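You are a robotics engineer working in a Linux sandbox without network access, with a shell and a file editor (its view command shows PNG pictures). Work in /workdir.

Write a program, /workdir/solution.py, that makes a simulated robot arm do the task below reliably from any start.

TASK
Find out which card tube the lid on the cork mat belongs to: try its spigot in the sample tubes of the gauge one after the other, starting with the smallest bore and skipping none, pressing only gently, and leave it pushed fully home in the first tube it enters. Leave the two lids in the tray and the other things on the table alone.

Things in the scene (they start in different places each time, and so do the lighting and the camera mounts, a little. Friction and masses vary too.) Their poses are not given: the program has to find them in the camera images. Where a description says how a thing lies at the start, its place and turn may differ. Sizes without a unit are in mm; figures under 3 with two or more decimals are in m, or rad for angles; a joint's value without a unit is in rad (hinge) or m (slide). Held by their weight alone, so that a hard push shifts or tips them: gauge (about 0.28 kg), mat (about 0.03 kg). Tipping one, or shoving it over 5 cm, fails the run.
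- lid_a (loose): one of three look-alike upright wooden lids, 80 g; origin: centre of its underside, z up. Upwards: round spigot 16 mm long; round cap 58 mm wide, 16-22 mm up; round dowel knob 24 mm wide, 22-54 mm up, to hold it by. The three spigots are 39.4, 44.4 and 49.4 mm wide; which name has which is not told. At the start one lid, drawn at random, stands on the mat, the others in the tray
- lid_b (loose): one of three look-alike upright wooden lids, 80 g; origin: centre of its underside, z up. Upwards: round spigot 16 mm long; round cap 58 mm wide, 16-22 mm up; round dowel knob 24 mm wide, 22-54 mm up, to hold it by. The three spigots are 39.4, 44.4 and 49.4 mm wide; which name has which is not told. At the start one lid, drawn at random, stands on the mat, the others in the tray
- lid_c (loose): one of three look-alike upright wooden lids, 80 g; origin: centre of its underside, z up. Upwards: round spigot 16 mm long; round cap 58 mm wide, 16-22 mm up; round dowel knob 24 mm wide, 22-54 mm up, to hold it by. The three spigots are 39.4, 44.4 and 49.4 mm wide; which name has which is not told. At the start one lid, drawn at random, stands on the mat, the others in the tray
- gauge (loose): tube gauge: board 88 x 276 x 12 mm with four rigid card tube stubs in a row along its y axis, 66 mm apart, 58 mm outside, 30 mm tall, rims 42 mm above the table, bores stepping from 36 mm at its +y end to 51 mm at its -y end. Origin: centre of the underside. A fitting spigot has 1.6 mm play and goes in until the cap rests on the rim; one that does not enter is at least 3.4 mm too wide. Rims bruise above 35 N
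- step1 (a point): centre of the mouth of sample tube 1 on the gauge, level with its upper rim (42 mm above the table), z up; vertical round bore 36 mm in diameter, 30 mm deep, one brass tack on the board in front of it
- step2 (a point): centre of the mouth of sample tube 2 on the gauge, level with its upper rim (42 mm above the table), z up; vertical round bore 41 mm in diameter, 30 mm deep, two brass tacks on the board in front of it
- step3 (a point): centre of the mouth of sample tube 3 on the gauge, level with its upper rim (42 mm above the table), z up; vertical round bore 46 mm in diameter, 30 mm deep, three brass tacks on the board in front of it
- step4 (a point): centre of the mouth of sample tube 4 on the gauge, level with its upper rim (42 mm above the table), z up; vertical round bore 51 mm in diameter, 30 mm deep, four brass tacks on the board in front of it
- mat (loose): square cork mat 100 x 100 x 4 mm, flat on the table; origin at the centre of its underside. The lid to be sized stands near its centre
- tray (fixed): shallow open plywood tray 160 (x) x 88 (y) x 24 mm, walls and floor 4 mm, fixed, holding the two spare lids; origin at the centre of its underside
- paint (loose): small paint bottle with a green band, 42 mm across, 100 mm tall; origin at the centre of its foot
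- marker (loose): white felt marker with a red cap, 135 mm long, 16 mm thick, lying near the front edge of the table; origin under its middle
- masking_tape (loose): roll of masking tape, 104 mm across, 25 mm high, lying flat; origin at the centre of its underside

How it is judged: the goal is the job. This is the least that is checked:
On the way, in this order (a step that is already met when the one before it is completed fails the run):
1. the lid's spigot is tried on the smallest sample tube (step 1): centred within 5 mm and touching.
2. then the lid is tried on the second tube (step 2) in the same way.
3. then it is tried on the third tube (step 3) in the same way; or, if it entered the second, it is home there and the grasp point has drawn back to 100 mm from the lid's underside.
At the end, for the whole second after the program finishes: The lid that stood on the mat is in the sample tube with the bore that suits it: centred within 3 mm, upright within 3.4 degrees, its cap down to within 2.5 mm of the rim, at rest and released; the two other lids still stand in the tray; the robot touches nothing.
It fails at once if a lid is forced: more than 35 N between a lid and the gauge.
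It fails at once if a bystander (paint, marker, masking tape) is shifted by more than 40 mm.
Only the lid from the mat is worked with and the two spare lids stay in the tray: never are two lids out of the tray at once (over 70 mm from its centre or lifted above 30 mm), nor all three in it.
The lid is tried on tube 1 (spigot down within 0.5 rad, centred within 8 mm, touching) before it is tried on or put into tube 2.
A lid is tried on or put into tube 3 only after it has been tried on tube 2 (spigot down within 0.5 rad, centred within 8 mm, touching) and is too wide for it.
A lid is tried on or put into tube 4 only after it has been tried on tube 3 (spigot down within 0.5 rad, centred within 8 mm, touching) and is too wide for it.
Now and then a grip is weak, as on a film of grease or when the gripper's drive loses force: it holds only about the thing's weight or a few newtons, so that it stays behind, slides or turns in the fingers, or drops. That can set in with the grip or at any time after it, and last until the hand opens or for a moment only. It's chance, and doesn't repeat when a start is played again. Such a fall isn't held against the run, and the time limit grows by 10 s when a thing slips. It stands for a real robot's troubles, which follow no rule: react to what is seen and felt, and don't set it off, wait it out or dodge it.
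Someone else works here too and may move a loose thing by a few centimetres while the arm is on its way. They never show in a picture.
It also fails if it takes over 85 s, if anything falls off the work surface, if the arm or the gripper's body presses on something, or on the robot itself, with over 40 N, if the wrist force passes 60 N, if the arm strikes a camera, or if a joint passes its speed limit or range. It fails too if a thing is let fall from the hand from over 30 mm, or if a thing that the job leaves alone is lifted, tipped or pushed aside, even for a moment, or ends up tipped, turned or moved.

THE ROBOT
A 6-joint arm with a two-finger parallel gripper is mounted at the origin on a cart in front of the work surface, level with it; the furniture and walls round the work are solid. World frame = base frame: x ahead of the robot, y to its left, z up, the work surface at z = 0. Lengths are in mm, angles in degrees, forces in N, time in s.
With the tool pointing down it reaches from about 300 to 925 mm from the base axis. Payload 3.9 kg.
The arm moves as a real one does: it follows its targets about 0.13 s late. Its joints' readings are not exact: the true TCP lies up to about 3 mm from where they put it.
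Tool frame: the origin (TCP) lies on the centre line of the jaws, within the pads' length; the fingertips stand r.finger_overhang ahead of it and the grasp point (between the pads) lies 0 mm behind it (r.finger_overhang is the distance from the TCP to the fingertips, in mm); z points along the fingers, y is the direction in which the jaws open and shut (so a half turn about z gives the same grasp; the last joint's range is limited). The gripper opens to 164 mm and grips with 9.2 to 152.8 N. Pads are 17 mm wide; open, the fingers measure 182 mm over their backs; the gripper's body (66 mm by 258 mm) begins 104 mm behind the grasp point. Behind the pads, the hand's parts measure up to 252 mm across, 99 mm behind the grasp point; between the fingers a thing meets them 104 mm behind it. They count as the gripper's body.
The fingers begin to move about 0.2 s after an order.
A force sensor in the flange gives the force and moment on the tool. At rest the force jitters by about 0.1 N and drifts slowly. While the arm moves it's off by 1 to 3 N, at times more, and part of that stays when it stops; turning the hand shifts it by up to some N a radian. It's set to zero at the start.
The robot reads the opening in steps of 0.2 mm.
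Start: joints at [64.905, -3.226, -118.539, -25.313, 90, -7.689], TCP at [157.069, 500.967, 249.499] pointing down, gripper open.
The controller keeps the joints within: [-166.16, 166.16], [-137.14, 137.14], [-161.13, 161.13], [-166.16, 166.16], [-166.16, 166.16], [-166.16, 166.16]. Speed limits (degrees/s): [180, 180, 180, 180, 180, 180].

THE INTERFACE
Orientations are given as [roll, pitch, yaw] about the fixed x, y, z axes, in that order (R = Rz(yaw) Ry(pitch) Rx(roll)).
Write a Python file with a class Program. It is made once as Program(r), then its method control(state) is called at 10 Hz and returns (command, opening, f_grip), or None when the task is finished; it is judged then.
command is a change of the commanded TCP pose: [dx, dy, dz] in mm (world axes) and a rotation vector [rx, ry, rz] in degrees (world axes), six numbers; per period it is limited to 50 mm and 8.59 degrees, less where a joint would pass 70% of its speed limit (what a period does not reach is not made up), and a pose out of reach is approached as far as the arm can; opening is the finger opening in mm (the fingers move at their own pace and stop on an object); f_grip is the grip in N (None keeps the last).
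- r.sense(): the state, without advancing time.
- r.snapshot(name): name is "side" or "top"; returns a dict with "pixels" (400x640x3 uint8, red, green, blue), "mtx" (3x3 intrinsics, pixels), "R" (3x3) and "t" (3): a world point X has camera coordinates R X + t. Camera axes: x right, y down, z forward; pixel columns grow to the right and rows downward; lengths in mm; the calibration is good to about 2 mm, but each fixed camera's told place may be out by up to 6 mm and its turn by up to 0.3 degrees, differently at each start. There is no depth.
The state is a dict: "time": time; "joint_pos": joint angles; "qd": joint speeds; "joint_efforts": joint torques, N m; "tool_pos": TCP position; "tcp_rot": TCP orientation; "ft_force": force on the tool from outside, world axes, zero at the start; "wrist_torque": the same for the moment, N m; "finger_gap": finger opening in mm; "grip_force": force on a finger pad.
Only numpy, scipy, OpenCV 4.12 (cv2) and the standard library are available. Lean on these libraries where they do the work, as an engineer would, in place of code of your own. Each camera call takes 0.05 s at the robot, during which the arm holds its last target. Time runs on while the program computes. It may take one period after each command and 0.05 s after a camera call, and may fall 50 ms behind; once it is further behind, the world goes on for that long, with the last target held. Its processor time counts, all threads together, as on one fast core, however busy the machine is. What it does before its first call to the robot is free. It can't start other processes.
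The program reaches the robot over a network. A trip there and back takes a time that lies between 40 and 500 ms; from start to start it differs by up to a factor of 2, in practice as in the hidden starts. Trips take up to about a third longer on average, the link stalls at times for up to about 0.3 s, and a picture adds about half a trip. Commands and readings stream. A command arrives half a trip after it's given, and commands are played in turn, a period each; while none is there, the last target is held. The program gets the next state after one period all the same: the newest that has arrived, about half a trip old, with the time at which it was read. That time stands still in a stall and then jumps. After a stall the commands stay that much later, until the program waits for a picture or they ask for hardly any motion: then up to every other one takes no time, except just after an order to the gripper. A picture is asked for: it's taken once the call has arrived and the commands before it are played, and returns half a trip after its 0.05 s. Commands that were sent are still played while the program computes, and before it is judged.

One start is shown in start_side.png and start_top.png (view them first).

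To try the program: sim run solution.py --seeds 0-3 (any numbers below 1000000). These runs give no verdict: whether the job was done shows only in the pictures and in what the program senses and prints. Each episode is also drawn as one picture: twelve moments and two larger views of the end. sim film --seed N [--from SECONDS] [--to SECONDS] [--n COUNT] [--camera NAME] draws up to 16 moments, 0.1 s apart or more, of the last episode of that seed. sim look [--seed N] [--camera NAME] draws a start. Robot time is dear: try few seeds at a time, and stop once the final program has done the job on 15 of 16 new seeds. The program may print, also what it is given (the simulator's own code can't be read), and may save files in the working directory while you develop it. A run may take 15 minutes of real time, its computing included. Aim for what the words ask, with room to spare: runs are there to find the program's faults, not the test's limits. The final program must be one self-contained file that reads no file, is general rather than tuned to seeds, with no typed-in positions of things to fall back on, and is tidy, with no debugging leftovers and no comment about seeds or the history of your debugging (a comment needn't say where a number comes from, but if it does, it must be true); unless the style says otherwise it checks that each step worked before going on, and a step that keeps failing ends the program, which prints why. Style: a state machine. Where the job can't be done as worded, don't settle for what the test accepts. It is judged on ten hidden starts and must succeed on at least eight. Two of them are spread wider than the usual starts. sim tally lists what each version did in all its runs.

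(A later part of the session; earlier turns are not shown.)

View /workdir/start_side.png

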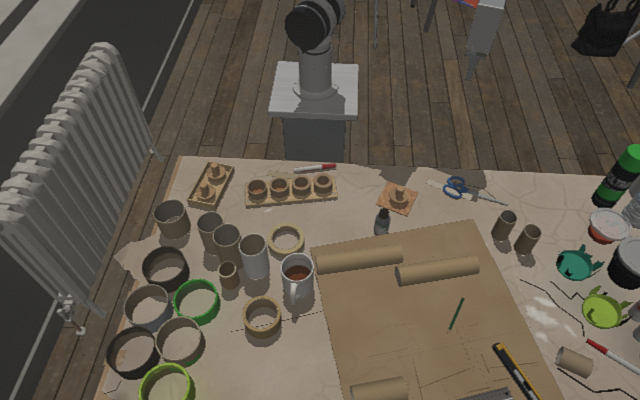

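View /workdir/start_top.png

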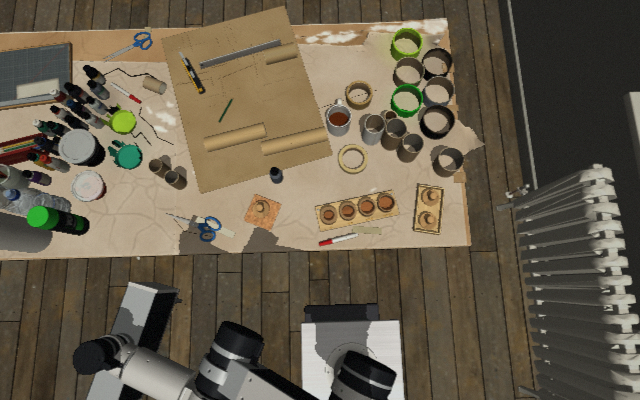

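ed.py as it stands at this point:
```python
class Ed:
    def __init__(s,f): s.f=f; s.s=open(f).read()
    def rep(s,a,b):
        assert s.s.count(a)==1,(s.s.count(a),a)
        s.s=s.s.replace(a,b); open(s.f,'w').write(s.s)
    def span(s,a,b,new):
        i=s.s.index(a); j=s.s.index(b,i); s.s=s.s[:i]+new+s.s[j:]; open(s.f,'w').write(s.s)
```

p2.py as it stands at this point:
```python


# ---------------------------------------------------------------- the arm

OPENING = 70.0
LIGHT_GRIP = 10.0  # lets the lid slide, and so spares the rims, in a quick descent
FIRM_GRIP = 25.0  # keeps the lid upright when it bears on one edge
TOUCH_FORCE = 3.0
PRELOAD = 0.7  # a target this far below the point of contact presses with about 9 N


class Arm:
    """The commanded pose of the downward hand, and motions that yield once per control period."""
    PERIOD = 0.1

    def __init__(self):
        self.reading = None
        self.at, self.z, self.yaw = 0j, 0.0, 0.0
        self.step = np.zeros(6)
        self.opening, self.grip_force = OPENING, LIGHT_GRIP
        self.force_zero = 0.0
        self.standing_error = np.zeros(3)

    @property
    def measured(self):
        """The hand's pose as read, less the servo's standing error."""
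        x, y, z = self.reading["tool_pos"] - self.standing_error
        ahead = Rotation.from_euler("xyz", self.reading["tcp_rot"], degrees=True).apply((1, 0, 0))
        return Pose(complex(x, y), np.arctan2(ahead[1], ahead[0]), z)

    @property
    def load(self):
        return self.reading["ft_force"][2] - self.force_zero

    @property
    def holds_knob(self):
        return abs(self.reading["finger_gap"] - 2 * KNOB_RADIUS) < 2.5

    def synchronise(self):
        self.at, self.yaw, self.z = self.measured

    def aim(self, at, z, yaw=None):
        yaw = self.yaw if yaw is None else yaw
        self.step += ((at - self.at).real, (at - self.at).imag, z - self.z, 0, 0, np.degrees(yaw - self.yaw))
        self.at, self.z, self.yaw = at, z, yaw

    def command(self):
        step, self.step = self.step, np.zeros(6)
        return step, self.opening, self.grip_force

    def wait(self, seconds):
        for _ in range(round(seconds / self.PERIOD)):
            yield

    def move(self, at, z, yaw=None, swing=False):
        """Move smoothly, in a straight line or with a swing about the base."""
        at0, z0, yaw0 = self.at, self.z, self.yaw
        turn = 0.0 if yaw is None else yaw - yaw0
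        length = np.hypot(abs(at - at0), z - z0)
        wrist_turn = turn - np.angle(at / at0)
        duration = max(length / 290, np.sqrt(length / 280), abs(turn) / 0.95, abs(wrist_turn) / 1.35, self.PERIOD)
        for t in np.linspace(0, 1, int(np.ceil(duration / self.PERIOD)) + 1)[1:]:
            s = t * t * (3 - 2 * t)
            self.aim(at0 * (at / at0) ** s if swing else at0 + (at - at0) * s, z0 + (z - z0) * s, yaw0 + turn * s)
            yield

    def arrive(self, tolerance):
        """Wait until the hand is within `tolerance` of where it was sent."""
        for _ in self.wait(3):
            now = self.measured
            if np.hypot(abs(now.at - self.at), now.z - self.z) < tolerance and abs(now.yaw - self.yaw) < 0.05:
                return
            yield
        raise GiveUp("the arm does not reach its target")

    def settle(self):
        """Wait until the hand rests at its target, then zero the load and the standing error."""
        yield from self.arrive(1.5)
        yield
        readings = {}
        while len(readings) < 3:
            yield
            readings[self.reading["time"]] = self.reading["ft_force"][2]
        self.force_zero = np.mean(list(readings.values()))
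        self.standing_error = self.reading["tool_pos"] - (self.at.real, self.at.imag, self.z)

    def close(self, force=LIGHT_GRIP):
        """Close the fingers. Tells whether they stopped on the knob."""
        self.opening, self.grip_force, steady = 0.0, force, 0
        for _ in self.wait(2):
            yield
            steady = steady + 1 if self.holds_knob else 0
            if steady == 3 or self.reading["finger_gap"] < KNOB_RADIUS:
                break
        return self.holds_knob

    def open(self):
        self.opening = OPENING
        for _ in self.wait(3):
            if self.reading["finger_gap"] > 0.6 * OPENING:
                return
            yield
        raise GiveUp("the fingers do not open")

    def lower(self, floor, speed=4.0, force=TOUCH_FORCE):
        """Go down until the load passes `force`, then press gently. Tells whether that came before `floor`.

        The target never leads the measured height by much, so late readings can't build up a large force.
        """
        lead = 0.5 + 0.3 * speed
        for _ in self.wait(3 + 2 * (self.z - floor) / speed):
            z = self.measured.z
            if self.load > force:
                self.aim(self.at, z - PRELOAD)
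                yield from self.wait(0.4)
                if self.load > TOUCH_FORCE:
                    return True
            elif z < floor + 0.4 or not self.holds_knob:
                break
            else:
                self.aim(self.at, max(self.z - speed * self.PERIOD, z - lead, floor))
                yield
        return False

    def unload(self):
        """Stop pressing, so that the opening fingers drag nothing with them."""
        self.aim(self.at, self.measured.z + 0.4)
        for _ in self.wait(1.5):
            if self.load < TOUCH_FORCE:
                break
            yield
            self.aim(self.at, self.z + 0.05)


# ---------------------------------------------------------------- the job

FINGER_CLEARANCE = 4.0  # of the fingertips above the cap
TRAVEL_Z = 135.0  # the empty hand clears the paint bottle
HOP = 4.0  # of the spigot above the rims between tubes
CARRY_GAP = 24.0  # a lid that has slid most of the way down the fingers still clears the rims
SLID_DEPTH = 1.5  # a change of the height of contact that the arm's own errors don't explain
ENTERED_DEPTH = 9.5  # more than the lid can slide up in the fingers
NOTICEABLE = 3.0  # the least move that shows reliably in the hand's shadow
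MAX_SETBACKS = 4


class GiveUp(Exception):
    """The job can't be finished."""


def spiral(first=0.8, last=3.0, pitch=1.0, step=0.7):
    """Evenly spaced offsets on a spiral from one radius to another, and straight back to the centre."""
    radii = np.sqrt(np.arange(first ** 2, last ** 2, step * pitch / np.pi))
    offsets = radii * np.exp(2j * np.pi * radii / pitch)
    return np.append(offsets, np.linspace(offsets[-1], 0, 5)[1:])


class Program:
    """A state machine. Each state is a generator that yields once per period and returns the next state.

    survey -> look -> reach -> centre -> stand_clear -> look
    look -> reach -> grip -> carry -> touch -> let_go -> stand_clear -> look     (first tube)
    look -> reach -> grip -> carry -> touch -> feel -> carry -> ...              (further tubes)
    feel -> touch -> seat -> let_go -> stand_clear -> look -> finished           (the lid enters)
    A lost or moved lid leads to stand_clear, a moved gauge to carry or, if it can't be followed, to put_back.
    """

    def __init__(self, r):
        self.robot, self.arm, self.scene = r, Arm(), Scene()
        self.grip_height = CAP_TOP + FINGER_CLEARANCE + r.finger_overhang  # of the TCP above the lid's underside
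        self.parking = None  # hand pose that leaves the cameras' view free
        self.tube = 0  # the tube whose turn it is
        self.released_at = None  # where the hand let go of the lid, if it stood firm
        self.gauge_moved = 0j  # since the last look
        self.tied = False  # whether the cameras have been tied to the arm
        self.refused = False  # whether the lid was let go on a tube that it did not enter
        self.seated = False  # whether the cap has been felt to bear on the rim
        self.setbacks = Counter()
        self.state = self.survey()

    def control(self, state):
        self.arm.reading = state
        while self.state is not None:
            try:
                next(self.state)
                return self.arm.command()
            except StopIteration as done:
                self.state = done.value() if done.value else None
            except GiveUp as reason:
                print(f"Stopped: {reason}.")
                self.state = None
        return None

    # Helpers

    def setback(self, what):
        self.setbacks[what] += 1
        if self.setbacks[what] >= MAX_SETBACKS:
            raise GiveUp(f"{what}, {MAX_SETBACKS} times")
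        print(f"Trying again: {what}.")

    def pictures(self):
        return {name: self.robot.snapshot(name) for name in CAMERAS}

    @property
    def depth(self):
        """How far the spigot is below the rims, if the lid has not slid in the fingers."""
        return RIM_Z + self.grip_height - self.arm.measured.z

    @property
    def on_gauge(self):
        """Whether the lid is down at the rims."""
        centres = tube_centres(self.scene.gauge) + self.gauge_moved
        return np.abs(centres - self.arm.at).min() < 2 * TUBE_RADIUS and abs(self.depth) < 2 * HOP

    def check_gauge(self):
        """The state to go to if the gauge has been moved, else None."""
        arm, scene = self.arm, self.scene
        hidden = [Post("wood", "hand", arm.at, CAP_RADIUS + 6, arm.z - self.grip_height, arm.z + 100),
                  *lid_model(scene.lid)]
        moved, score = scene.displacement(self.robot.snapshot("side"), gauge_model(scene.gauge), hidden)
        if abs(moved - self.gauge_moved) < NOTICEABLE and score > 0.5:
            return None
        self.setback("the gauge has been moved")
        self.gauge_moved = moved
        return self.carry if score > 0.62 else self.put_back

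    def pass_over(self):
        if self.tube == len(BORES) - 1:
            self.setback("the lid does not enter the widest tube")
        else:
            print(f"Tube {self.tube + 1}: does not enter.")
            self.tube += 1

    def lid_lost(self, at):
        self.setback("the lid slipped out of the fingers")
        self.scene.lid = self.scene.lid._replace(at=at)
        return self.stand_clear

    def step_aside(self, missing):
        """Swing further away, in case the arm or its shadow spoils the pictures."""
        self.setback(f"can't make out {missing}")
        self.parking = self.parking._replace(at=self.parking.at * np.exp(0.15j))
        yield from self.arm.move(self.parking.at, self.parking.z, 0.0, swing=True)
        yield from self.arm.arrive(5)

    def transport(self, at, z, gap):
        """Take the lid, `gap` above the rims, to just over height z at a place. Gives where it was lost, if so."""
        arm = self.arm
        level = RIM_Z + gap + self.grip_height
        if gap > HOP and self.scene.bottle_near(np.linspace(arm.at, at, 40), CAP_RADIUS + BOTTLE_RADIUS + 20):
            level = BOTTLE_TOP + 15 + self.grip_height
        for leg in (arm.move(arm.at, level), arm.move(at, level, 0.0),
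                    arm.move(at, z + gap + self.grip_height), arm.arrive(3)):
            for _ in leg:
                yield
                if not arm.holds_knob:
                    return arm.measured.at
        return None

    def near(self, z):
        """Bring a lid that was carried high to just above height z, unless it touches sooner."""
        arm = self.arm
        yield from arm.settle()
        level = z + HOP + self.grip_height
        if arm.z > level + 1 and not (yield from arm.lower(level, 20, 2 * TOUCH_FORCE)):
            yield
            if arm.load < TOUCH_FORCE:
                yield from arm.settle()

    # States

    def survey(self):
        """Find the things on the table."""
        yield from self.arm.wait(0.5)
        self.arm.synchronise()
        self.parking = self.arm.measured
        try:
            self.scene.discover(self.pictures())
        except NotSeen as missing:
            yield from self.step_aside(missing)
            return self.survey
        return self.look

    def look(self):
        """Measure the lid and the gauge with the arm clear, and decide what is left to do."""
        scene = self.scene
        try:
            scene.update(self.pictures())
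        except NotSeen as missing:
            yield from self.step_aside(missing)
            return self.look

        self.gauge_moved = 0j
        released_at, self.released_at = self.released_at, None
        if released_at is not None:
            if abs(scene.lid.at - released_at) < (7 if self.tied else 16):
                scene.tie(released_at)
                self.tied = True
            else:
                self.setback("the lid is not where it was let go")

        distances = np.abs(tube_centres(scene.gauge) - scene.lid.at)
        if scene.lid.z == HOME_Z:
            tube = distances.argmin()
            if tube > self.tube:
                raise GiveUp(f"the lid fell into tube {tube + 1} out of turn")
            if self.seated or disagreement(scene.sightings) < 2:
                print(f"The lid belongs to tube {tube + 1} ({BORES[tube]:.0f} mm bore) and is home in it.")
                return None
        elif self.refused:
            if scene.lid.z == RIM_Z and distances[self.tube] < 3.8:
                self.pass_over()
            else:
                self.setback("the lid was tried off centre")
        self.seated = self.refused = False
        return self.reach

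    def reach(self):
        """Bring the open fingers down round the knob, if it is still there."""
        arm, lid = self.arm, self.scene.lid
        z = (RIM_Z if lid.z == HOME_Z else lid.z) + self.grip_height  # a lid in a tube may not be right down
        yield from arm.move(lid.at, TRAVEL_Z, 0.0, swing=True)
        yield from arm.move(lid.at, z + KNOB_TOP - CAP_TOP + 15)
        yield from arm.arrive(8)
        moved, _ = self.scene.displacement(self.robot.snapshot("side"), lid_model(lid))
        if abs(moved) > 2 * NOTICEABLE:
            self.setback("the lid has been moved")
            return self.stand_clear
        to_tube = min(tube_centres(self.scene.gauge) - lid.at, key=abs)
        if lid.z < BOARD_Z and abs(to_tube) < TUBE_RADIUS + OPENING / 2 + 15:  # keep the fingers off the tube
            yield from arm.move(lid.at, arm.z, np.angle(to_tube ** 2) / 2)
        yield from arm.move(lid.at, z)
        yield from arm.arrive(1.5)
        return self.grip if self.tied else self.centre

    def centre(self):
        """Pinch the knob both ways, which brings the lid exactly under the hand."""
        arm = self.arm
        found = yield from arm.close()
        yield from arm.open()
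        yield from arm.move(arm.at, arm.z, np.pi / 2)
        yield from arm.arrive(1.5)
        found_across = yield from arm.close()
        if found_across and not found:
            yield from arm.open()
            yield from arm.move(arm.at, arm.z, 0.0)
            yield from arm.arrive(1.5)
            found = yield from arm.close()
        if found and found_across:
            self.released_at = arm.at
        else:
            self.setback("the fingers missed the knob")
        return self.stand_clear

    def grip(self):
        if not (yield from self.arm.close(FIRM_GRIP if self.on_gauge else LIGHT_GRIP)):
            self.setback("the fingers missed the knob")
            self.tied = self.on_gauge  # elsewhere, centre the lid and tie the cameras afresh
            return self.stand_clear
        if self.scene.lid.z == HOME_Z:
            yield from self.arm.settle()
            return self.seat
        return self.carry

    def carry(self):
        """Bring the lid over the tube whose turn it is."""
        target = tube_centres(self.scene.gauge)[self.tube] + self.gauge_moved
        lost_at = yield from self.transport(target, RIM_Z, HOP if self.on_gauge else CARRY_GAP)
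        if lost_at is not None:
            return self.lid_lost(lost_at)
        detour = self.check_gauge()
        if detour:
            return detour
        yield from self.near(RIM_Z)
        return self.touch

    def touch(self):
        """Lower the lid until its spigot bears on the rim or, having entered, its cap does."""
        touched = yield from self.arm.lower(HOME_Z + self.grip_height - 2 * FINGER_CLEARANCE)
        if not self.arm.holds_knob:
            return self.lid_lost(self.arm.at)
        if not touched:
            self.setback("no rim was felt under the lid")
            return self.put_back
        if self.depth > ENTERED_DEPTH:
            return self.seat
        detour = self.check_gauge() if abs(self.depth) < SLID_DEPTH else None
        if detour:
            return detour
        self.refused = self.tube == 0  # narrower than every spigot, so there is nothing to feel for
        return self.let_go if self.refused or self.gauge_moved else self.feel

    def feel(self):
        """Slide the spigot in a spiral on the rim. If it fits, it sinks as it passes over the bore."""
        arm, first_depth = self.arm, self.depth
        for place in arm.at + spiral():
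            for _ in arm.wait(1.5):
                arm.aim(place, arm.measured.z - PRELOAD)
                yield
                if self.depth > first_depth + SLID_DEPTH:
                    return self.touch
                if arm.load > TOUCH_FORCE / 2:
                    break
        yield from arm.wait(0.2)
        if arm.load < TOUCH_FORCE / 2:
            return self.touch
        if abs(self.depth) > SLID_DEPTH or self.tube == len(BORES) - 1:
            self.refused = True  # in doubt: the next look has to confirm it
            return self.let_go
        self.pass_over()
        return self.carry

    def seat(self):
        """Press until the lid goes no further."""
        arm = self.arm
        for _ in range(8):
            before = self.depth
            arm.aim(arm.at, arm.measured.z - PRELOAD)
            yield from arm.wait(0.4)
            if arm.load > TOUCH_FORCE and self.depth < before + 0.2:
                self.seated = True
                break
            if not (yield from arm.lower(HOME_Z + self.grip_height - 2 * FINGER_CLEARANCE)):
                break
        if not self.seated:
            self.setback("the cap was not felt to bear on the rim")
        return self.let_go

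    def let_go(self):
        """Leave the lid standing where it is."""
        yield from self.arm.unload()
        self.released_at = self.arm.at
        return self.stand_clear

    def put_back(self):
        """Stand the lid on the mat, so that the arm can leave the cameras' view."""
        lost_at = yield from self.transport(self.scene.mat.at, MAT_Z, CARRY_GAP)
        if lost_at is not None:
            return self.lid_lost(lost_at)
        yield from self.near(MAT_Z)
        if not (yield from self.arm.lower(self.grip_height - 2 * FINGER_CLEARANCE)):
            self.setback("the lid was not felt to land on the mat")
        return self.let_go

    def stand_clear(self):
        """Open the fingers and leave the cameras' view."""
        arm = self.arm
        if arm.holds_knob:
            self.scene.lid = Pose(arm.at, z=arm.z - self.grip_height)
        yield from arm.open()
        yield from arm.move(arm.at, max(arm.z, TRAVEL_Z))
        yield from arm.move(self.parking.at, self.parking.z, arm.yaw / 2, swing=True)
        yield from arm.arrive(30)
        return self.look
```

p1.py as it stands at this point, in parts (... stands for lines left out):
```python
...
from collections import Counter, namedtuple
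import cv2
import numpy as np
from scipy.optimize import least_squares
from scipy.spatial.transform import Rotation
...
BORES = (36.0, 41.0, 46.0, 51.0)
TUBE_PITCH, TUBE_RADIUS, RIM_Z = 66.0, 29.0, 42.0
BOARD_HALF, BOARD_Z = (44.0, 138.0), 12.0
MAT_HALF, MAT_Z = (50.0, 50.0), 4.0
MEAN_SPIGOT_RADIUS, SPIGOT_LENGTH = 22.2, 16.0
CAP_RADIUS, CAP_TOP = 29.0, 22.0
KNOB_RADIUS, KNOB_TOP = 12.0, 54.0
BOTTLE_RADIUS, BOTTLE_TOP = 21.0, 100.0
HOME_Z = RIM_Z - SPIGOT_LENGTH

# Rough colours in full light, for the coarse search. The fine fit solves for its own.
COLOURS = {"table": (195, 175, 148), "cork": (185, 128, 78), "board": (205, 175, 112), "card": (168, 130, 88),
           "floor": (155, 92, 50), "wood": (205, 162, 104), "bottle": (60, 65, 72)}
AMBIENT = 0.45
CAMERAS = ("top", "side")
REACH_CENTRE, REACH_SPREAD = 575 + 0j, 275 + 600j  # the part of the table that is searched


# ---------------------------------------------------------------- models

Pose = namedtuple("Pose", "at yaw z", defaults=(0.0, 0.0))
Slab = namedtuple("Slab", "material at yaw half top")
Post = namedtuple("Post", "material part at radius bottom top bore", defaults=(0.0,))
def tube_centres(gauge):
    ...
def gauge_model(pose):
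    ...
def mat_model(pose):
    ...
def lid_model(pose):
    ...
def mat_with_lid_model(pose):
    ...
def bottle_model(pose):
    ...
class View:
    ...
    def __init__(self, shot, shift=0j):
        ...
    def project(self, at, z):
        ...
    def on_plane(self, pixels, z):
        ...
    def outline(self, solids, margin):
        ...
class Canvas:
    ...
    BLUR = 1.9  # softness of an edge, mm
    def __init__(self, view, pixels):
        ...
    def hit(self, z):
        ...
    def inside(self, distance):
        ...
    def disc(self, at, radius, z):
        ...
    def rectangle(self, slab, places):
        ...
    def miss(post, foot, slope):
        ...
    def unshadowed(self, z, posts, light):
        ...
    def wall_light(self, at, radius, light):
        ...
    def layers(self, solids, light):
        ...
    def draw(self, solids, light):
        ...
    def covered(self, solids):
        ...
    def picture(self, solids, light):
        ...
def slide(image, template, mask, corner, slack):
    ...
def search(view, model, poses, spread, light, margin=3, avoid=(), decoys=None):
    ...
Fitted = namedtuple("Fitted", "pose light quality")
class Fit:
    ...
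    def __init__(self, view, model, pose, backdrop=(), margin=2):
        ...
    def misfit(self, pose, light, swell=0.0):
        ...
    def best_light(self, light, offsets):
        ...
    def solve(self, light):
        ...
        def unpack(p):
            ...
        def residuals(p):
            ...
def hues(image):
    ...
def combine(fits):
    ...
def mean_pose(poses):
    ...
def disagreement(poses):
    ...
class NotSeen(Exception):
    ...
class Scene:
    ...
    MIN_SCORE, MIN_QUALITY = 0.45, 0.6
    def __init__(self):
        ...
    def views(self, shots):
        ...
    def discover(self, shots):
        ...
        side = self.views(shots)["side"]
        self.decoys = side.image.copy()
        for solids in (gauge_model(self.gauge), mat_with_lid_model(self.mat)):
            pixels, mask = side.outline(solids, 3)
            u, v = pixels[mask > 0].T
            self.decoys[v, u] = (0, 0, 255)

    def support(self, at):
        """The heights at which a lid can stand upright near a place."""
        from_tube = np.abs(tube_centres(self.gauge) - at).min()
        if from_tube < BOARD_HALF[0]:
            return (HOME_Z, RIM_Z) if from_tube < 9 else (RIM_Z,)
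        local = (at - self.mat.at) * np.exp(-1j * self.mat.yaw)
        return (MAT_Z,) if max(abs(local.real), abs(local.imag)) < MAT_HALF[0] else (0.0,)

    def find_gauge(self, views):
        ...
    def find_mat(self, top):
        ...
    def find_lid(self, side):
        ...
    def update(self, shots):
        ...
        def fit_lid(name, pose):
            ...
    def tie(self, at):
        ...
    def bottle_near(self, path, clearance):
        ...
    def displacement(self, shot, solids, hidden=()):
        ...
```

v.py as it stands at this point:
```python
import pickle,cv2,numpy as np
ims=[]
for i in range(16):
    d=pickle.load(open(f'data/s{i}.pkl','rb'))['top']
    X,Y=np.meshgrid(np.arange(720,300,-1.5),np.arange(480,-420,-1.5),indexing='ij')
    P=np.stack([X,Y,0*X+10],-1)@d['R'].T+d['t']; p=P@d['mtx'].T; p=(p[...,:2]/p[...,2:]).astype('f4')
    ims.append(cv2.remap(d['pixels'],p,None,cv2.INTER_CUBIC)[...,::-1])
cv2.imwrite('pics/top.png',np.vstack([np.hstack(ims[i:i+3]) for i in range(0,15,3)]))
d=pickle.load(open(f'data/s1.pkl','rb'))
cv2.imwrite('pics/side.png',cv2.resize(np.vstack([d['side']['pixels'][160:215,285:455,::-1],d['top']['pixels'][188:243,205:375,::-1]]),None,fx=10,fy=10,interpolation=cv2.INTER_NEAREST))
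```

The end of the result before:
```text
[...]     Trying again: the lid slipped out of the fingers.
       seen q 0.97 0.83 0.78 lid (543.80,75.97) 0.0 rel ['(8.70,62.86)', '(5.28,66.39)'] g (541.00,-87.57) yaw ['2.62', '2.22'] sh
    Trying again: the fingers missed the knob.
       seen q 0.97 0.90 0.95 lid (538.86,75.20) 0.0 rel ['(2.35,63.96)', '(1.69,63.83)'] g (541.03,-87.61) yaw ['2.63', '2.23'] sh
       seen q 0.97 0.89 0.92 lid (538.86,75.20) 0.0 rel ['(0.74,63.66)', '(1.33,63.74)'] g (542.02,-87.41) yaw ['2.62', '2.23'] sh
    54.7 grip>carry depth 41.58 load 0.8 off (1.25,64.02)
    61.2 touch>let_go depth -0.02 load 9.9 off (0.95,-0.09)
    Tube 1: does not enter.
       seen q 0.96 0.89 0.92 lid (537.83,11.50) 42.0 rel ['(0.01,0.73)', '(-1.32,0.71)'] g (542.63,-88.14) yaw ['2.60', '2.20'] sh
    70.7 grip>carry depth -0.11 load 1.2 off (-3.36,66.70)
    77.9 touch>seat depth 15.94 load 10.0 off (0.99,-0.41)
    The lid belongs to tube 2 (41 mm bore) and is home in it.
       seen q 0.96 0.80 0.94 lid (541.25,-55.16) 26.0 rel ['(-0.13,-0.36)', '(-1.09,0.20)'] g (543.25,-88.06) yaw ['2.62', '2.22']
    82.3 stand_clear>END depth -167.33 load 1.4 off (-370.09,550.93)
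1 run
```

```bash
cd /workdir; python3 - <<'E'
from ed import Ed
e=Ed('p2.py')
e.rep("self.tied = self.on_gauge  # elsewhere, centre the lid and tie the cameras afresh","self.tied = self.scene.lid.z != MAT_Z  # on the mat there is room to centre the lid afresh")
e.rep("        if lid.z < BOARD_Z and abs(to_tube) < TUBE_RADIUS + OPENING / 2 + 15:  # keep the fingers off the tube\n            yield from arm.move(lid.at, arm.z, np.angle(to_tube ** 2) / 2)","        if self.tied and lid.z < BOARD_Z and abs(to_tube) < TUBE_RADIUS + OPENING / 2 + 15:\n            yield from arm.move(lid.at, arm.z, np.angle(to_tube ** 2) / 2)  # keeps the fingers off the tube")
e.rep('''        if arm.load < TOUCH_FORCE / 2:
            return self.touch''','''        if arm.load < TOUCH_FORCE / 2:
            self.setback("the spigot lost touch with the rim")
            return self.touch''')
e.rep('''    def near(self, z):
        """Bring''','''    def descend(self, z):
        """Zero the load, and bring''')
e.s=e.s.replace("self.near(","self.descend(")
e.rep('''"""Take the lid, `gap` above the rims, to just over height z at a place. Gives where it was lost, if so."""''','''"""Carry the lid, `gap` above the rims, to `gap` above height z at a place. Gives where it was lost, if so."""''')
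e=Ed('p1.py')
e.rep("275 + 600j","275 + 650j")
e.rep("    def support(self, at):","    def support(self, at):")
E
cat p1.py p2.py | grep -v "self.dbg" > solution.py; python3 -m pyflakes solution.py 2>/dev/null; awk 'length>120' solution.py; sed -n '/^class Scene/,$p' solution.py
cat > size.py <<'E'
from solution import *
import pickle,sys
from multiprocessing import Pool
def one(i):
    d=pickle.load(open(f'data/s{i}.pkl','rb'));S=Scene();S.discover(d);S.update(d);v=S.views(d)['side']
    F=Fit(v,lid_model,S.sightings['side'],mat_model(S.mat));p,l,_=F.solve(S.light)
    c=[least_squares(lambda x:(F.misfit(p._replace(at=p.at+complex(*x[:2])),l+.05*complex(*x[2:]),s)*F.weights).ravel(),np.zeros(4)).cost for s in np.arange(-6,6.1,1)]
    return i,int(np.argmin(c))-6,round(S.gauge.yaw,2),S.lid.z
for o in Pool(4).map(one,eval(sys.argv[1])): print(*o)
E
OMP_NUM_THREADS=1 python3 size.py "range(16)"
```

```text
class Scene:
    """Where the gauge, the lid and the paint bottle are, in the arm's coordinates."""
    MIN_SCORE, MIN_QUALITY = 0.45, 0.6

    def __init__(self):
        self.shift = dict.fromkeys(CAMERAS, 0j)
        self.light = 0.1 + 0.1j
        self.gauge = self.mat = self.lid = None
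        self.sightings = {}  # each camera's own pose of the lid
        self.reference = None  # the last pictures with the arm clear
        self.decoys = None  # the first side picture less the gauge and mat: spare lids and clutter

    def views(self, shots):
        return {name: View(shots[name], self.shift[name]) for name in CAMERAS}

    def discover(self, shots):
        """Search the table for the things, and bring the two cameras to agree."""
        top, side = self.views(shots).values()
        turns = [Pose(REACH_CENTRE, yaw) for yaw in np.radians(np.arange(-90, 90, 9))]
        _, gauge = search(top, gauge_model, turns, REACH_SPREAD, self.light)
        turns = [gauge._replace(yaw=gauge.yaw + turn + flip) for turn in (-0.05, 0, 0.05) for flip in (0, np.pi)]
        _, gauge = search(top, gauge_model, turns, 10 + 10j, self.light)
        light = Fit(top, gauge_model, gauge, margin=5).best_light(0j, np.linspace(-0.9, 0.9, 6))
        gauge, light, quality = max((Fit(top, gauge_model, gauge._replace(yaw=gauge.yaw + flip)).solve(light)
                                     for flip in (0, np.pi)), key=lambda fit: fit.quality)
        score, from_side = search(side, gauge_model, [gauge], 30 + 30j, light)
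        if quality < self.MIN_QUALITY or score < self.MIN_SCORE:
            raise NotSeen("the gauge")

        turns = [Pose(REACH_CENTRE, yaw) for yaw in np.radians(np.arange(0, 90, 11.25))]
        score, mat = search(top, mat_with_lid_model, turns, REACH_SPREAD, light, 5, tube_centres(gauge))
        if score < self.MIN_SCORE:
            raise NotSeen("the mat")

        half = (from_side.at - gauge.at) / 2
        self.shift = {"top": self.shift["top"] + half, "side": self.shift["side"] - half}
        self.gauge, self.mat, self.light = gauge._replace(at=gauge.at + half), mat._replace(at=mat.at + half), light
        self.lid = Pose(self.mat.at, z=MAT_Z)
        side = self.views(shots)["side"]
        self.decoys = side.image.copy()
        for solids in (gauge_model(self.gauge), mat_with_lid_model(self.mat)):
            pixels, mask = side.outline(solids, 3)
            u, v = pixels[mask > 0].T
            self.decoys[v, u] = (0, 0, 255)

    def support(self, at):
        """The heights at which a lid can stand upright near a place."""
        from_tube = np.abs(tube_centres(self.gauge) - at).min()
        if from_tube < BOARD_HALF[0]:
            return (HOME_Z, RIM_Z) if from_tube < 9 else (RIM_Z,)
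        local = (at - self.mat.at) * np.exp(-1j * self.mat.yaw)
        return (MAT_Z,) if max(abs(local.real), abs(local.imag)) < MAT_HALF[0] else (0.0,)

    def find_gauge(self, views):
        """Each camera's rough pose of the gauge."""
        turns = [self.gauge._replace(yaw=self.gauge.yaw + turn) for turn in np.radians(np.arange(-20, 21, 4))]
        _, top = search(views["top"], gauge_model, turns, 70 + 70j, self.light)
        _, side = search(views["side"], gauge_model, [top], 8 + 8j, self.light)
        return {"top": top, "side": side}

    def find_mat(self, top):
        """The rough pose of the mat, with or without the lid on it."""
        turns = [self.mat._replace(yaw=self.mat.yaw + turn) for turn in np.radians(np.arange(-45, 45, 15))]
        return max((search(top, model, turns, 60 + 60j, self.light, 4) for model in (mat_model, mat_with_lid_model)),
                   key=lambda found: found[0])[1]

    def find_lid(self, side):
        """The poses that the lid may have: where its line of sight meets a surface it can stand on."""
        decoys = self.decoys.copy()
        pixels, mask = side.outline(gauge_model(self.gauge), 3)
        u, v = pixels[mask > 0].T
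        decoys[v, u] = Canvas(side, pixels[mask > 0]).picture(gauge_model(self.gauge), self.light)
        score, lid = search(side, lid_model, [self.lid], 150 + 150j, self.light, 0, decoys=decoys)
        cap = side.project(lid.at, lid.z + CAP_TOP)
        poses = [Pose(complex(side.on_plane(cap, z + CAP_TOP)), z=z) for z in (0.0, MAT_Z, HOME_Z, RIM_Z)]
        poses = [pose for pose in poses if pose.z in self.support(pose.at)]
        if score < self.MIN_SCORE or not poses:
            raise NotSeen("an upright lid")
        return poses

    def update(self, shots):
        """Measure the things again, searching round where they were."""
        views = self.views(shots)
        gauges = self.find_gauge(views)
        self.gauge = gauges["side"]
        self.mat = self.find_mat(views["top"])
        poses = self.find_lid(views["side"])
        if abs(poses[0].at - self.mat.at) < 2 * MAT_HALF[0]:
            self.mat = Fit(views["top"], mat_model, self.mat, lid_model(poses[0])).solve(self.light).pose

        fits = {name: Fit(views[name], gauge_model, gauges[name], lid_model(poses[0])).solve(self.light)
                for name in CAMERAS}
        gauges, quality = combine(fits)
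        if quality < self.MIN_QUALITY:
            raise NotSeen("the gauge")
        self.gauge = mean_pose(gauges)

        def fit_lid(name, pose):
            start = pose._replace(at=pose.at + gauges[name].at - gauges["side"].at)
            return Fit(views[name], lid_model, start, gauge_model(gauges[name]) + mat_model(self.mat)).solve(self.light)

        # At the lid's true height the two cameras agree on its place.
        lids, lid_quality = min((combine({name: fit_lid(name, pose) for name in CAMERAS}) for pose in poses),
                                key=lambda option: disagreement(option[0]) - 50 * option[1])
        if lid_quality < self.MIN_QUALITY or disagreement(lids) > 9:
            raise NotSeen("an upright lid")
        self.lid, self.sightings, self.reference = mean_pose(lids), lids, shots

    def tie(self, at):
        """Correct the cameras so that the lid last seen stands at this hand position."""
        for name in CAMERAS:
            self.shift[name] += at - self.sightings[name].at
        change = at - self.lid.at
        self.gauge, self.mat, self.lid = (p._replace(at=p.at + change) for p in (self.gauge, self.mat, self.lid))

    def bottle_near(self, path, clearance):
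        """Whether the paint bottle may stand within `clearance` of any place on a path."""
        score, bottle = search(self.views(self.reference)["top"], bottle_model, [Pose(np.mean(path))],
                               complex(np.ptp(path.real), np.ptp(path.imag)) / 2 + clearance * (1.3 + 1.3j),
                               self.light, 2, [*tube_centres(self.gauge), self.lid.at])
        return score > self.MIN_SCORE and np.abs(path - bottle.at).min() < clearance

    def displacement(self, shot, solids, hidden=()):
        """How far a thing, now in the hand's shadow, has moved since it was measured, and the score of the match."""
        view = View(shot, self.shift["side"])
        pixels, mask = view.outline(solids, 3)
        if hidden:
            mask = mask * ~Canvas(view, pixels).covered(hidden)
        before = hues(View(self.reference["side"]).image)[pixels[..., 1], pixels[..., 0]]
        scores, shifts = slide(hues(view.image), before, mask, pixels[0, 0], 20)
        peak = np.abs(shifts - shifts[scores.argmax()]).max(1) <= 2
        shift = np.average(shifts[peak], 0, np.exp((scores[peak] - scores.max()) / 0.02))
        anchor = view.project(solids[0].at, HOME_Z)
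        return complex(view.on_plane(anchor + shift, HOME_Z)) - solids[0].at, scores.max()


# ---------------------------------------------------------------- the arm

OPENING = 70.0
LIGHT_GRIP = 10.0  # lets the lid slide, and so spares the rims, in a quick descent
FIRM_GRIP = 25.0  # keeps the lid upright when it bears on one edge
TOUCH_FORCE = 3.0
PRELOAD = 0.7  # a target this far below the point of contact presses with about 9 N


class Arm:
    """The commanded pose of the downward hand, and motions that yield once per control period."""
    PERIOD = 0.1

    def __init__(self):
        self.reading = None
        self.at, self.z, self.yaw = 0j, 0.0, 0.0
        self.step = np.zeros(6)
        self.opening, self.grip_force = OPENING, LIGHT_GRIP
        self.force_zero = 0.0
        self.standing_error = np.zeros(3)

    @property
    def measured(self):
        """The hand's pose as read, less the servo's standing error."""
        x, y, z = self.reading["tool_pos"] - self.standing_error
        ahead = Rotation.from_euler("xyz", self.reading["tcp_rot"], degrees=True).apply((1, 0, 0))
        return Pose(complex(x, y), np.arctan2(ahead[1], ahead[0]), z)

    @property
    def load(self):
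        return self.reading["ft_force"][2] - self.force_zero

    @property
    def holds_knob(self):
        return abs(self.reading["finger_gap"] - 2 * KNOB_RADIUS) < 2.5

    def synchronise(self):
        self.at, self.yaw, self.z = self.measured

    def aim(self, at, z, yaw=None):
        yaw = self.yaw if yaw is None else yaw
        self.step += ((at - self.at).real, (at - self.at).imag, z - self.z, 0, 0, np.degrees(yaw - self.yaw))
        self.at, self.z, self.yaw = at, z, yaw

    def command(self):
        step, self.step = self.step, np.zeros(6)
        return step, self.opening, self.grip_force

    def wait(self, seconds):
        for _ in range(round(seconds / self.PERIOD)):
            yield

    def move(self, at, z, yaw=None, swing=False):
        """Move smoothly, in a straight line or with a swing about the base."""
        at0, z0, yaw0 = self.at, self.z, self.yaw
        turn = 0.0 if yaw is None else yaw - yaw0
        length = np.hypot(abs(at - at0), z - z0)
        wrist_turn = turn - np.angle(at / at0)
        duration = max(length / 290, np.sqrt(length / 280), abs(turn) / 0.95, abs(wrist_turn) / 1.35, self.PERIOD)
        for t in np.linspace(0, 1, int(np.ceil(duration / self.PERIOD)) + 1)[1:]:
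            s = t * t * (3 - 2 * t)
            self.aim(at0 * (at / at0) ** s if swing else at0 + (at - at0) * s, z0 + (z - z0) * s, yaw0 + turn * s)
            yield

    def arrive(self, tolerance):
        """Wait until the hand is within `tolerance` of where it was sent."""
        for _ in self.wait(3):
            now = self.measured
            if np.hypot(abs(now.at - self.at), now.z - self.z) < tolerance and abs(now.yaw - self.yaw) < 0.05:
                return
            yield
        raise GiveUp("the arm does not reach its target")

    def settle(self):
        """Wait until the hand rests at its target, then zero the load and the standing error."""
        yield from self.arrive(1.5)
        yield
        readings = {}
        while len(readings) < 3:
            yield
            readings[self.reading["time"]] = self.reading["ft_force"][2]
        self.force_zero = np.mean(list(readings.values()))
        self.standing_error = self.reading["tool_pos"] - (self.at.real, self.at.imag, self.z)

    def close(self, force=LIGHT_GRIP):
        """Close the fingers. Tells whether they stopped on the knob."""
        self.opening, self.grip_force, steady = 0.0, force, 0
        for _ in self.wait(2):
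            yield
            steady = steady + 1 if self.holds_knob else 0
            if steady == 3 or self.reading["finger_gap"] < KNOB_RADIUS:
                break
        return self.holds_knob

    def open(self):
        self.opening = OPENING
        for _ in self.wait(3):
            if self.reading["finger_gap"] > 0.6 * OPENING:
                return
            yield
        raise GiveUp("the fingers do not open")

    def lower(self, floor, speed=4.0, force=TOUCH_FORCE):
        """Go down until the load passes `force`, then press gently. Tells whether that came before `floor`.

        The target never leads the measured height by much, so late readings can't build up a large force.
        """
        lead = 0.5 + 0.3 * speed
        for _ in self.wait(3 + 2 * (self.z - floor) / speed):
            z = self.measured.z
            if self.load > force:
                self.aim(self.at, z - PRELOAD)
                yield from self.wait(0.4)
                if self.load > TOUCH_FORCE:
                    return True
            elif z < floor + 0.4 or not self.holds_knob:
                break
            else:
                self.aim(self.at, max(self.z - speed * self.PERIOD, z - lead, floor))
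                yield
        return False

    def unload(self):
        """Stop pressing, so that the opening fingers drag nothing with them."""
        self.aim(self.at, self.measured.z + 0.4)
        for _ in self.wait(1.5):
            if self.load < TOUCH_FORCE:
                break
            yield
            self.aim(self.at, self.z + 0.05)


# ---------------------------------------------------------------- the job

FINGER_CLEARANCE = 4.0  # of the fingertips above the cap
TRAVEL_Z = 135.0  # the empty hand clears the paint bottle
HOP = 4.0  # of the spigot above the rims between tubes
CARRY_GAP = 24.0  # a lid that has slid most of the way down the fingers still clears the rims
SLID_DEPTH = 1.5  # a change of the height of contact that the arm's own errors don't explain
ENTERED_DEPTH = 9.5  # more than the lid can slide up in the fingers
NOTICEABLE = 3.0  # the least move that shows reliably in the hand's shadow
MAX_SETBACKS = 4


class GiveUp(Exception):
    """The job can't be finished."""


def spiral(first=0.8, last=3.0, pitch=1.0, step=0.7):
    """Evenly spaced offsets on a spiral from one radius to another, and straight back to the centre."""
    radii = np.sqrt(np.arange(first ** 2, last ** 2, step * pitch / np.pi))
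    offsets = radii * np.exp(2j * np.pi * radii / pitch)
    return np.append(offsets, np.linspace(offsets[-1], 0, 5)[1:])


class Program:
    """A state machine. Each state is a generator that yields once per period and returns the next state.

    survey -> look -> reach -> centre -> stand_clear -> look
    look -> reach -> grip -> carry -> touch -> let_go -> stand_clear -> look     (first tube)
    look -> reach -> grip -> carry -> touch -> feel -> carry -> ...              (further tubes)
    feel -> touch -> seat -> let_go -> stand_clear -> look -> finished           (the lid enters)
    A lost or moved lid leads to stand_clear, a moved gauge to carry or, if it can't be followed, to put_back.
    """

    def __init__(self, r):
        self.robot, self.arm, self.scene = r, Arm(), Scene()
        self.grip_height = CAP_TOP + FINGER_CLEARANCE + r.finger_overhang  # of the TCP above the lid's underside
        self.parking = None  # hand pose that leaves the cameras' view free
        self.tube = 0  # the tube whose turn it is
        self.released_at = None  # where the hand let go of the lid, if it stood firm
        self.gauge_moved = 0j  # since the last look
        self.tied = False  # whether the cameras have been tied to the arm
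        self.refused = False  # whether the lid was let go on a tube that it did not enter
        self.seated = False  # whether the cap has been felt to bear on the rim
        self.setbacks = Counter()
        self.state = self.survey()

    def control(self, state):
        self.arm.reading = state
        while self.state is not None:
            try:
                next(self.state)
                return self.arm.command()
            except StopIteration as done:
                self.state = done.value() if done.value else None
            except GiveUp as reason:
                print(f"Stopped: {reason}.")
                self.state = None
        return None

    # Helpers

    def setback(self, what):
        self.setbacks[what] += 1
        if self.setbacks[what] >= MAX_SETBACKS:
            raise GiveUp(f"{what}, {MAX_SETBACKS} times")
        print(f"Trying again: {what}.")

    def pictures(self):
        return {name: self.robot.snapshot(name) for name in CAMERAS}

    @property
    def depth(self):
        """How far the spigot is below the rims, if the lid has not slid in the fingers."""
        return RIM_Z + self.grip_height - self.arm.measured.z

    @property
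    def on_gauge(self):
        """Whether the lid is down at the rims."""
        centres = tube_centres(self.scene.gauge) + self.gauge_moved
        return np.abs(centres - self.arm.at).min() < 2 * TUBE_RADIUS and abs(self.depth) < 2 * HOP

    def check_gauge(self):
        """The state to go to if the gauge has been moved, else None."""
        arm, scene = self.arm, self.scene
        hidden = [Post("wood", "hand", arm.at, CAP_RADIUS + 6, arm.z - self.grip_height, arm.z + 100),
                  *lid_model(scene.lid)]
        moved, score = scene.displacement(self.robot.snapshot("side"), gauge_model(scene.gauge), hidden)
        if abs(moved - self.gauge_moved) < NOTICEABLE and score > 0.5:
            return None
        self.setback("the gauge has been moved")
        self.gauge_moved = moved
        return self.carry if score > 0.62 else self.put_back

    def pass_over(self):
        if self.tube == len(BORES) - 1:
            self.setback("the lid does not enter the widest tube")
        else:
            print(f"Tube {self.tube + 1}: does not enter.")
            self.tube += 1

    def lid_lost(self, at):
        self.setback("the lid slipped out of the fingers")
        self.scene.lid = self.scene.lid._replace(at=at)
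        return self.stand_clear

    def step_aside(self, missing):
        """Swing further away, in case the arm or its shadow spoils the pictures."""
        self.setback(f"can't make out {missing}")
        self.parking = self.parking._replace(at=self.parking.at * np.exp(0.15j))
        yield from self.arm.move(self.parking.at, self.parking.z, 0.0, swing=True)
        yield from self.arm.arrive(5)

    def transport(self, at, z, gap):
        """Carry the lid, `gap` above the rims, to `gap` above height z at a place. Gives where it was lost, if so."""
        arm = self.arm
        level = RIM_Z + gap + self.grip_height
        if gap > HOP and self.scene.bottle_near(np.linspace(arm.at, at, 40), CAP_RADIUS + BOTTLE_RADIUS + 20):
            level = BOTTLE_TOP + 15 + self.grip_height
        for leg in (arm.move(arm.at, level), arm.move(at, level, 0.0),
                    arm.move(at, z + gap + self.grip_height), arm.arrive(3)):
            for _ in leg:
                yield
                if not arm.holds_knob:
                    return arm.measured.at
        return None

    def descend(self, z):
        """Zero the load, and bring a lid that was carried high to just above height z, unless it touches sooner."""
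        arm = self.arm
        yield from arm.settle()
        level = z + HOP + self.grip_height
        if arm.z > level + 1 and not (yield from arm.lower(level, 20, 2 * TOUCH_FORCE)):
            yield
            if arm.load < TOUCH_FORCE:
                yield from arm.settle()

    # States

    def survey(self):
        """Find the things on the table."""
        yield from self.arm.wait(0.5)
        self.arm.synchronise()
        self.parking = self.arm.measured
        try:
            self.scene.discover(self.pictures())
        except NotSeen as missing:
            yield from self.step_aside(missing)
            return self.survey
        return self.look

    def look(self):
        """Measure the lid and the gauge with the arm clear, and decide what is left to do."""
        scene = self.scene
        try:
            scene.update(self.pictures())
        except NotSeen as missing:
            yield from self.step_aside(missing)
            return self.look

        self.gauge_moved = 0j
        released_at, self.released_at = self.released_at, None
        if released_at is not None:
            if abs(scene.lid.at - released_at) < (7 if self.tied else 16):
                scene.tie(released_at)
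                self.tied = True
            else:
                self.setback("the lid is not where it was let go")

        distances = np.abs(tube_centres(scene.gauge) - scene.lid.at)
        if scene.lid.z == HOME_Z:
            tube = distances.argmin()
            if tube > self.tube:
                raise GiveUp(f"the lid fell into tube {tube + 1} out of turn")
            if self.seated or disagreement(scene.sightings) < 2:
                print(f"The lid belongs to tube {tube + 1} ({BORES[tube]:.0f} mm bore) and is home in it.")
                return None
        elif self.refused:
            if scene.lid.z == RIM_Z and distances[self.tube] < 3.8:
                self.pass_over()
            else:
                self.setback("the lid was tried off centre")
        self.seated = self.refused = False
        return self.reach

    def reach(self):
        """Bring the open fingers down round the knob, if it is still there."""
        arm, lid = self.arm, self.scene.lid
        z = (RIM_Z if lid.z == HOME_Z else lid.z) + self.grip_height  # a lid in a tube may not be right down
        yield from arm.move(lid.at, TRAVEL_Z, 0.0, swing=True)
        yield from arm.move(lid.at, z + KNOB_TOP - CAP_TOP + 15)
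        yield from arm.arrive(8)
        moved, _ = self.scene.displacement(self.robot.snapshot("side"), lid_model(lid))
        if abs(moved) > 2 * NOTICEABLE:
            self.setback("the lid has been moved")
            return self.stand_clear
        to_tube = min(tube_centres(self.scene.gauge) - lid.at, key=abs)
        if self.tied and lid.z < BOARD_Z and abs(to_tube) < TUBE_RADIUS + OPENING / 2 + 15:
            yield from arm.move(lid.at, arm.z, np.angle(to_tube ** 2) / 2)  # keeps the fingers off the tube
        yield from arm.move(lid.at, z)
        yield from arm.arrive(1.5)
        return self.grip if self.tied else self.centre

    def centre(self):
        """Pinch the knob both ways, which brings the lid exactly under the hand."""
        arm = self.arm
        found = yield from arm.close()
        yield from arm.open()
        yield from arm.move(arm.at, arm.z, np.pi / 2)
        yield from arm.arrive(1.5)
        found_across = yield from arm.close()
        if found_across and not found:
            yield from arm.open()
            yield from arm.move(arm.at, arm.z, 0.0)
            yield from arm.arrive(1.5)
            found = yield from arm.close()
        if found and found_across:
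            self.released_at = arm.at
        else:
            self.setback("the fingers missed the knob")
        return self.stand_clear

    def grip(self):
        if not (yield from self.arm.close(FIRM_GRIP if self.on_gauge else LIGHT_GRIP)):
            self.setback("the fingers missed the knob")
            self.tied = self.scene.lid.z != MAT_Z  # on the mat there is room to centre the lid afresh
            return self.stand_clear
        if self.scene.lid.z == HOME_Z:
            yield from self.arm.settle()
            return self.seat
        return self.carry

    def carry(self):
        """Bring the lid over the tube whose turn it is."""
        target = tube_centres(self.scene.gauge)[self.tube] + self.gauge_moved
        lost_at = yield from self.transport(target, RIM_Z, HOP if self.on_gauge else CARRY_GAP)
        if lost_at is not None:
            return self.lid_lost(lost_at)
        detour = self.check_gauge()
        if detour:
            return detour
        yield from self.descend(RIM_Z)
        return self.touch

    def touch(self):
        """Lower the lid until its spigot bears on the rim or, having entered, its cap does."""
        touched = yield from self.arm.lower(HOME_Z + self.grip_height - 2 * FINGER_CLEARANCE)
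        if not self.arm.holds_knob:
            return self.lid_lost(self.arm.at)
        if not touched:
            self.setback("no rim was felt under the lid")
            return self.put_back
        if self.depth > ENTERED_DEPTH:
            return self.seat
        detour = self.check_gauge() if abs(self.depth) < SLID_DEPTH else None
        if detour:
            return detour
        self.refused = self.tube == 0  # narrower than every spigot, so there is nothing to feel for
        return self.let_go if self.refused or self.gauge_moved else self.feel

    def feel(self):
        """Slide the spigot in a spiral on the rim. If it fits, it sinks as it passes over the bore."""
        arm, first_depth = self.arm, self.depth
        for place in arm.at + spiral():
            for _ in arm.wait(1.5):
                arm.aim(place, arm.measured.z - PRELOAD)
                yield
                if self.depth > first_depth + SLID_DEPTH:
                    return self.touch
                if arm.load > TOUCH_FORCE / 2:
                    break
        yield from arm.wait(0.2)
        if arm.load < TOUCH_FORCE / 2:
            self.setback("the spigot lost touch with the rim")
            return self.touch
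        if abs(self.depth) > SLID_DEPTH or self.tube == len(BORES) - 1:
            self.refused = True  # in doubt: the next look has to confirm it
            return self.let_go
        self.pass_over()
        return self.carry

    def seat(self):
        """Press until the lid goes no further."""
        arm = self.arm
        for _ in range(8):
            before = self.depth
            arm.aim(arm.at, arm.measured.z - PRELOAD)
            yield from arm.wait(0.4)
            if arm.load > TOUCH_FORCE and self.depth < before + 0.2:
                self.seated = True
                break
            if not (yield from arm.lower(HOME_Z + self.grip_height - 2 * FINGER_CLEARANCE)):
                break
        if not self.seated:
            self.setback("the cap was not felt to bear on the rim")
        return self.let_go

    def let_go(self):
        """Leave the lid standing where it is."""
        yield from self.arm.unload()
        self.released_at = self.arm.at
        return self.stand_clear

    def put_back(self):
        """Stand the lid on the mat, so that the arm can leave the cameras' view."""
        lost_at = yield from self.transport(self.scene.mat.at, MAT_Z, CARRY_GAP)
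        if lost_at is not None:
            return self.lid_lost(lost_at)
        yield from self.descend(MAT_Z)
        if not (yield from self.arm.lower(self.grip_height - 2 * FINGER_CLEARANCE)):
            self.setback("the lid was not felt to land on the mat")
        return self.let_go

    def stand_clear(self):
        """Open the fingers and leave the cameras' view."""
        arm = self.arm
        if arm.holds_knob:
            self.scene.lid = Pose(arm.at, z=arm.z - self.grip_height)
        yield from arm.open()
        yield from arm.move(arm.at, max(arm.z, TRAVEL_Z))
        yield from arm.move(self.parking.at, self.parking.z, arm.yaw / 2, swing=True)
        yield from arm.arrive(30)
        return self.look
0 -1 -0.29 4.0
1 0 0.27 4.0
2 -4 -0.24 4.0
3 -2 0.05 4.0
4 4 -0.25 4.0
5 1 -0.13 4.0
6 -3 -0.07 4.0
7 4 -0.16 4.0
8 4 0.17 4.0
9 0 0.17 4.0
10 0 -0.21 4.0
11 2 -0.28 4.0
12 -3 -0.19 4.0
13 3 -0.14 4.0
14 1 0.22 4.0
15 0 -0.27 4.0
```

```bash
cd /workdir; python3 - <<'E'
from ed import Ed
e=Ed('p2.py')
e.rep("    def grip(self):\n",'    def grip(self):\n        """Take hold of the knob."""\n')
e.rep("        lost_at = yield from self.transport(self.scene.mat.at","        self.arm.grip_force = LIGHT_GRIP\n        lost_at = yield from self.transport(self.scene.mat.at")
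e=Ed('p1.py')
e.rep("= (0, 0, 255)","= (0, 0, 255)  # a colour that matches nothing")
E
cat p1.py p2.py | grep -v "self.dbg" > solution.py; sim run solution.py --seeds 100-107 | sed 's/(forces smoothed.*limit)//' | grep -v printed:
```

```text
seed 100: ran (48.03 s, 4.01 s of it while the program computed)
  peaks : {'wrist_N': 16.36, 'joint_speed': 0.46}
    Tube 1: does not enter.
    The lid belongs to tube 2 (41 mm bore) and is home in it.
seed 101: ran (73.84 s, 4.44 s of it while the program computed)
  peaks : {'wrist_N': 12.29, 'joint_speed': 0.51}
    Tube 1: does not enter.
    Trying again: the lid was tried off centre.
    Tube 2: does not enter.
    The lid belongs to tube 3 (46 mm bore) and is home in it.
seed 102: ran (71.74 s, 4.13 s of it while the program computed)
  peaks : {'wrist_N': 14.57, 'joint_speed': 0.48}; upsets: ['gauge was moved 26 mm at 18.5 s']
    Trying again: the gauge has been moved.
    Tube 1: does not enter.
    Tube 2: does not enter.
    Tube 3: does not enter.
    The lid belongs to tube 4 (51 mm bore) and is home in it.
seed 103: ran (64.67 s, 4.26 s of it while the program computed)
  peaks : {'wrist_N': 11.53, 'joint_speed': 0.49}; upsets: ['gauge was moved 18 mm at 19.5 s']
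    Trying again: the gauge has been moved.
    Tube 1: does not enter.
    Tube 2: does not enter.
    Tube 3: does not enter.
    The lid belongs to tube 4 (51 mm bore) and is home in it.
seed 104: ran (46.03 s, 4.08 s of it while the program computed)
  peaks : {'wrist_N': 9.88, 'joint_speed': 0.52}
    Tube 1: does not enter.
    The lid belongs to tube 2 (41 mm bore) and is home in it.
seed 105: ran (56.42 s, 4.26 s of it while the program computed)
  peaks : {'wrist_N': 12.72, 'joint_speed': 0.51}; upsets: ['gauge was moved 29 mm at 19.7 s']
    Trying again: the gauge has been moved.
    Tube 1: does not enter.
    Tube 2: does not enter.
    The lid belongs to tube 3 (46 mm bore) and is home in it.
seed 106: ran (51.95 s, 6.8 s of it while the program computed)
  peaks : {'wrist_N': 6.13, 'joint_speed': 0.48}
    Trying again: can't make out an upright lid.
    Trying again: can't make out an upright lid.
    Trying again: can't make out an upright lid.
    Trying again: the fingers missed the knob.
    Trying again: the fingers missed the knob.
    Trying again: the fingers missed the knob.
    Stopped: can't make out an upright lid, 4 times.
seed 107: ran (64.26 s, 3.9 s of it while the program computed)
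  peaks : {'wrist_N': 12.08, 'joint_speed': 0.46}
    Tube 1: does not enter.
    Tube 2: does not enter.
    Tube 3: does not enter.
    The lid belongs to tube 4 (51 mm bore) and is home in it.
seed 100 drawn, picture: /workdir/pics/film_51_100.png
seed 101 drawn, picture: /workdir/pics/film_51_101.png
seed 102 drawn, picture: /workdir/pics/film_51_102.png
seed 103 drawn, picture: /workdir/pics/film_51_103.png
seed 104 drawn, picture: /workdir/pics/film_51_104.png
seed 105 drawn, picture: /workdir/pics/film_51_105.png
seed 106 drawn, picture: /workdir/pics/film_51_106.png
seed 107 drawn, picture: /workdir/pics/film_51_107.png
8 run
```

View /workdir/pics/film_51_106.png

```bash
cd /workdir; sim film --seed 106 --from 17.5 --to 22 --n 16 --camera side; sim film --seed 101 --from 32 --to 47 --n 16 --camera side
```

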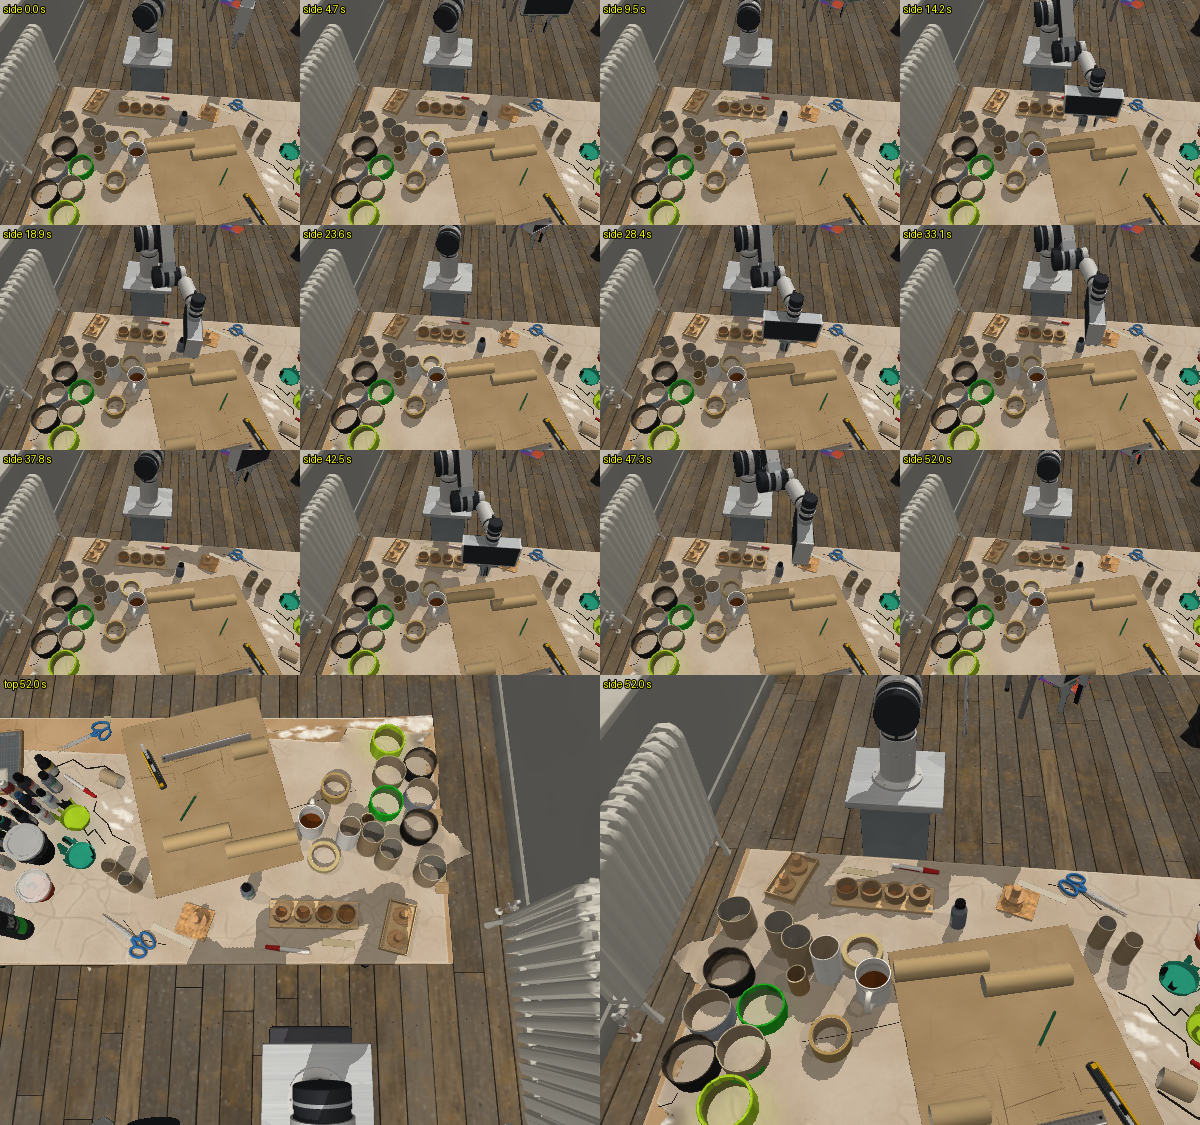

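```text
picture: /workdir/pics/part_0_106.png
picture: /workdir/pics/part_1_101.png
```

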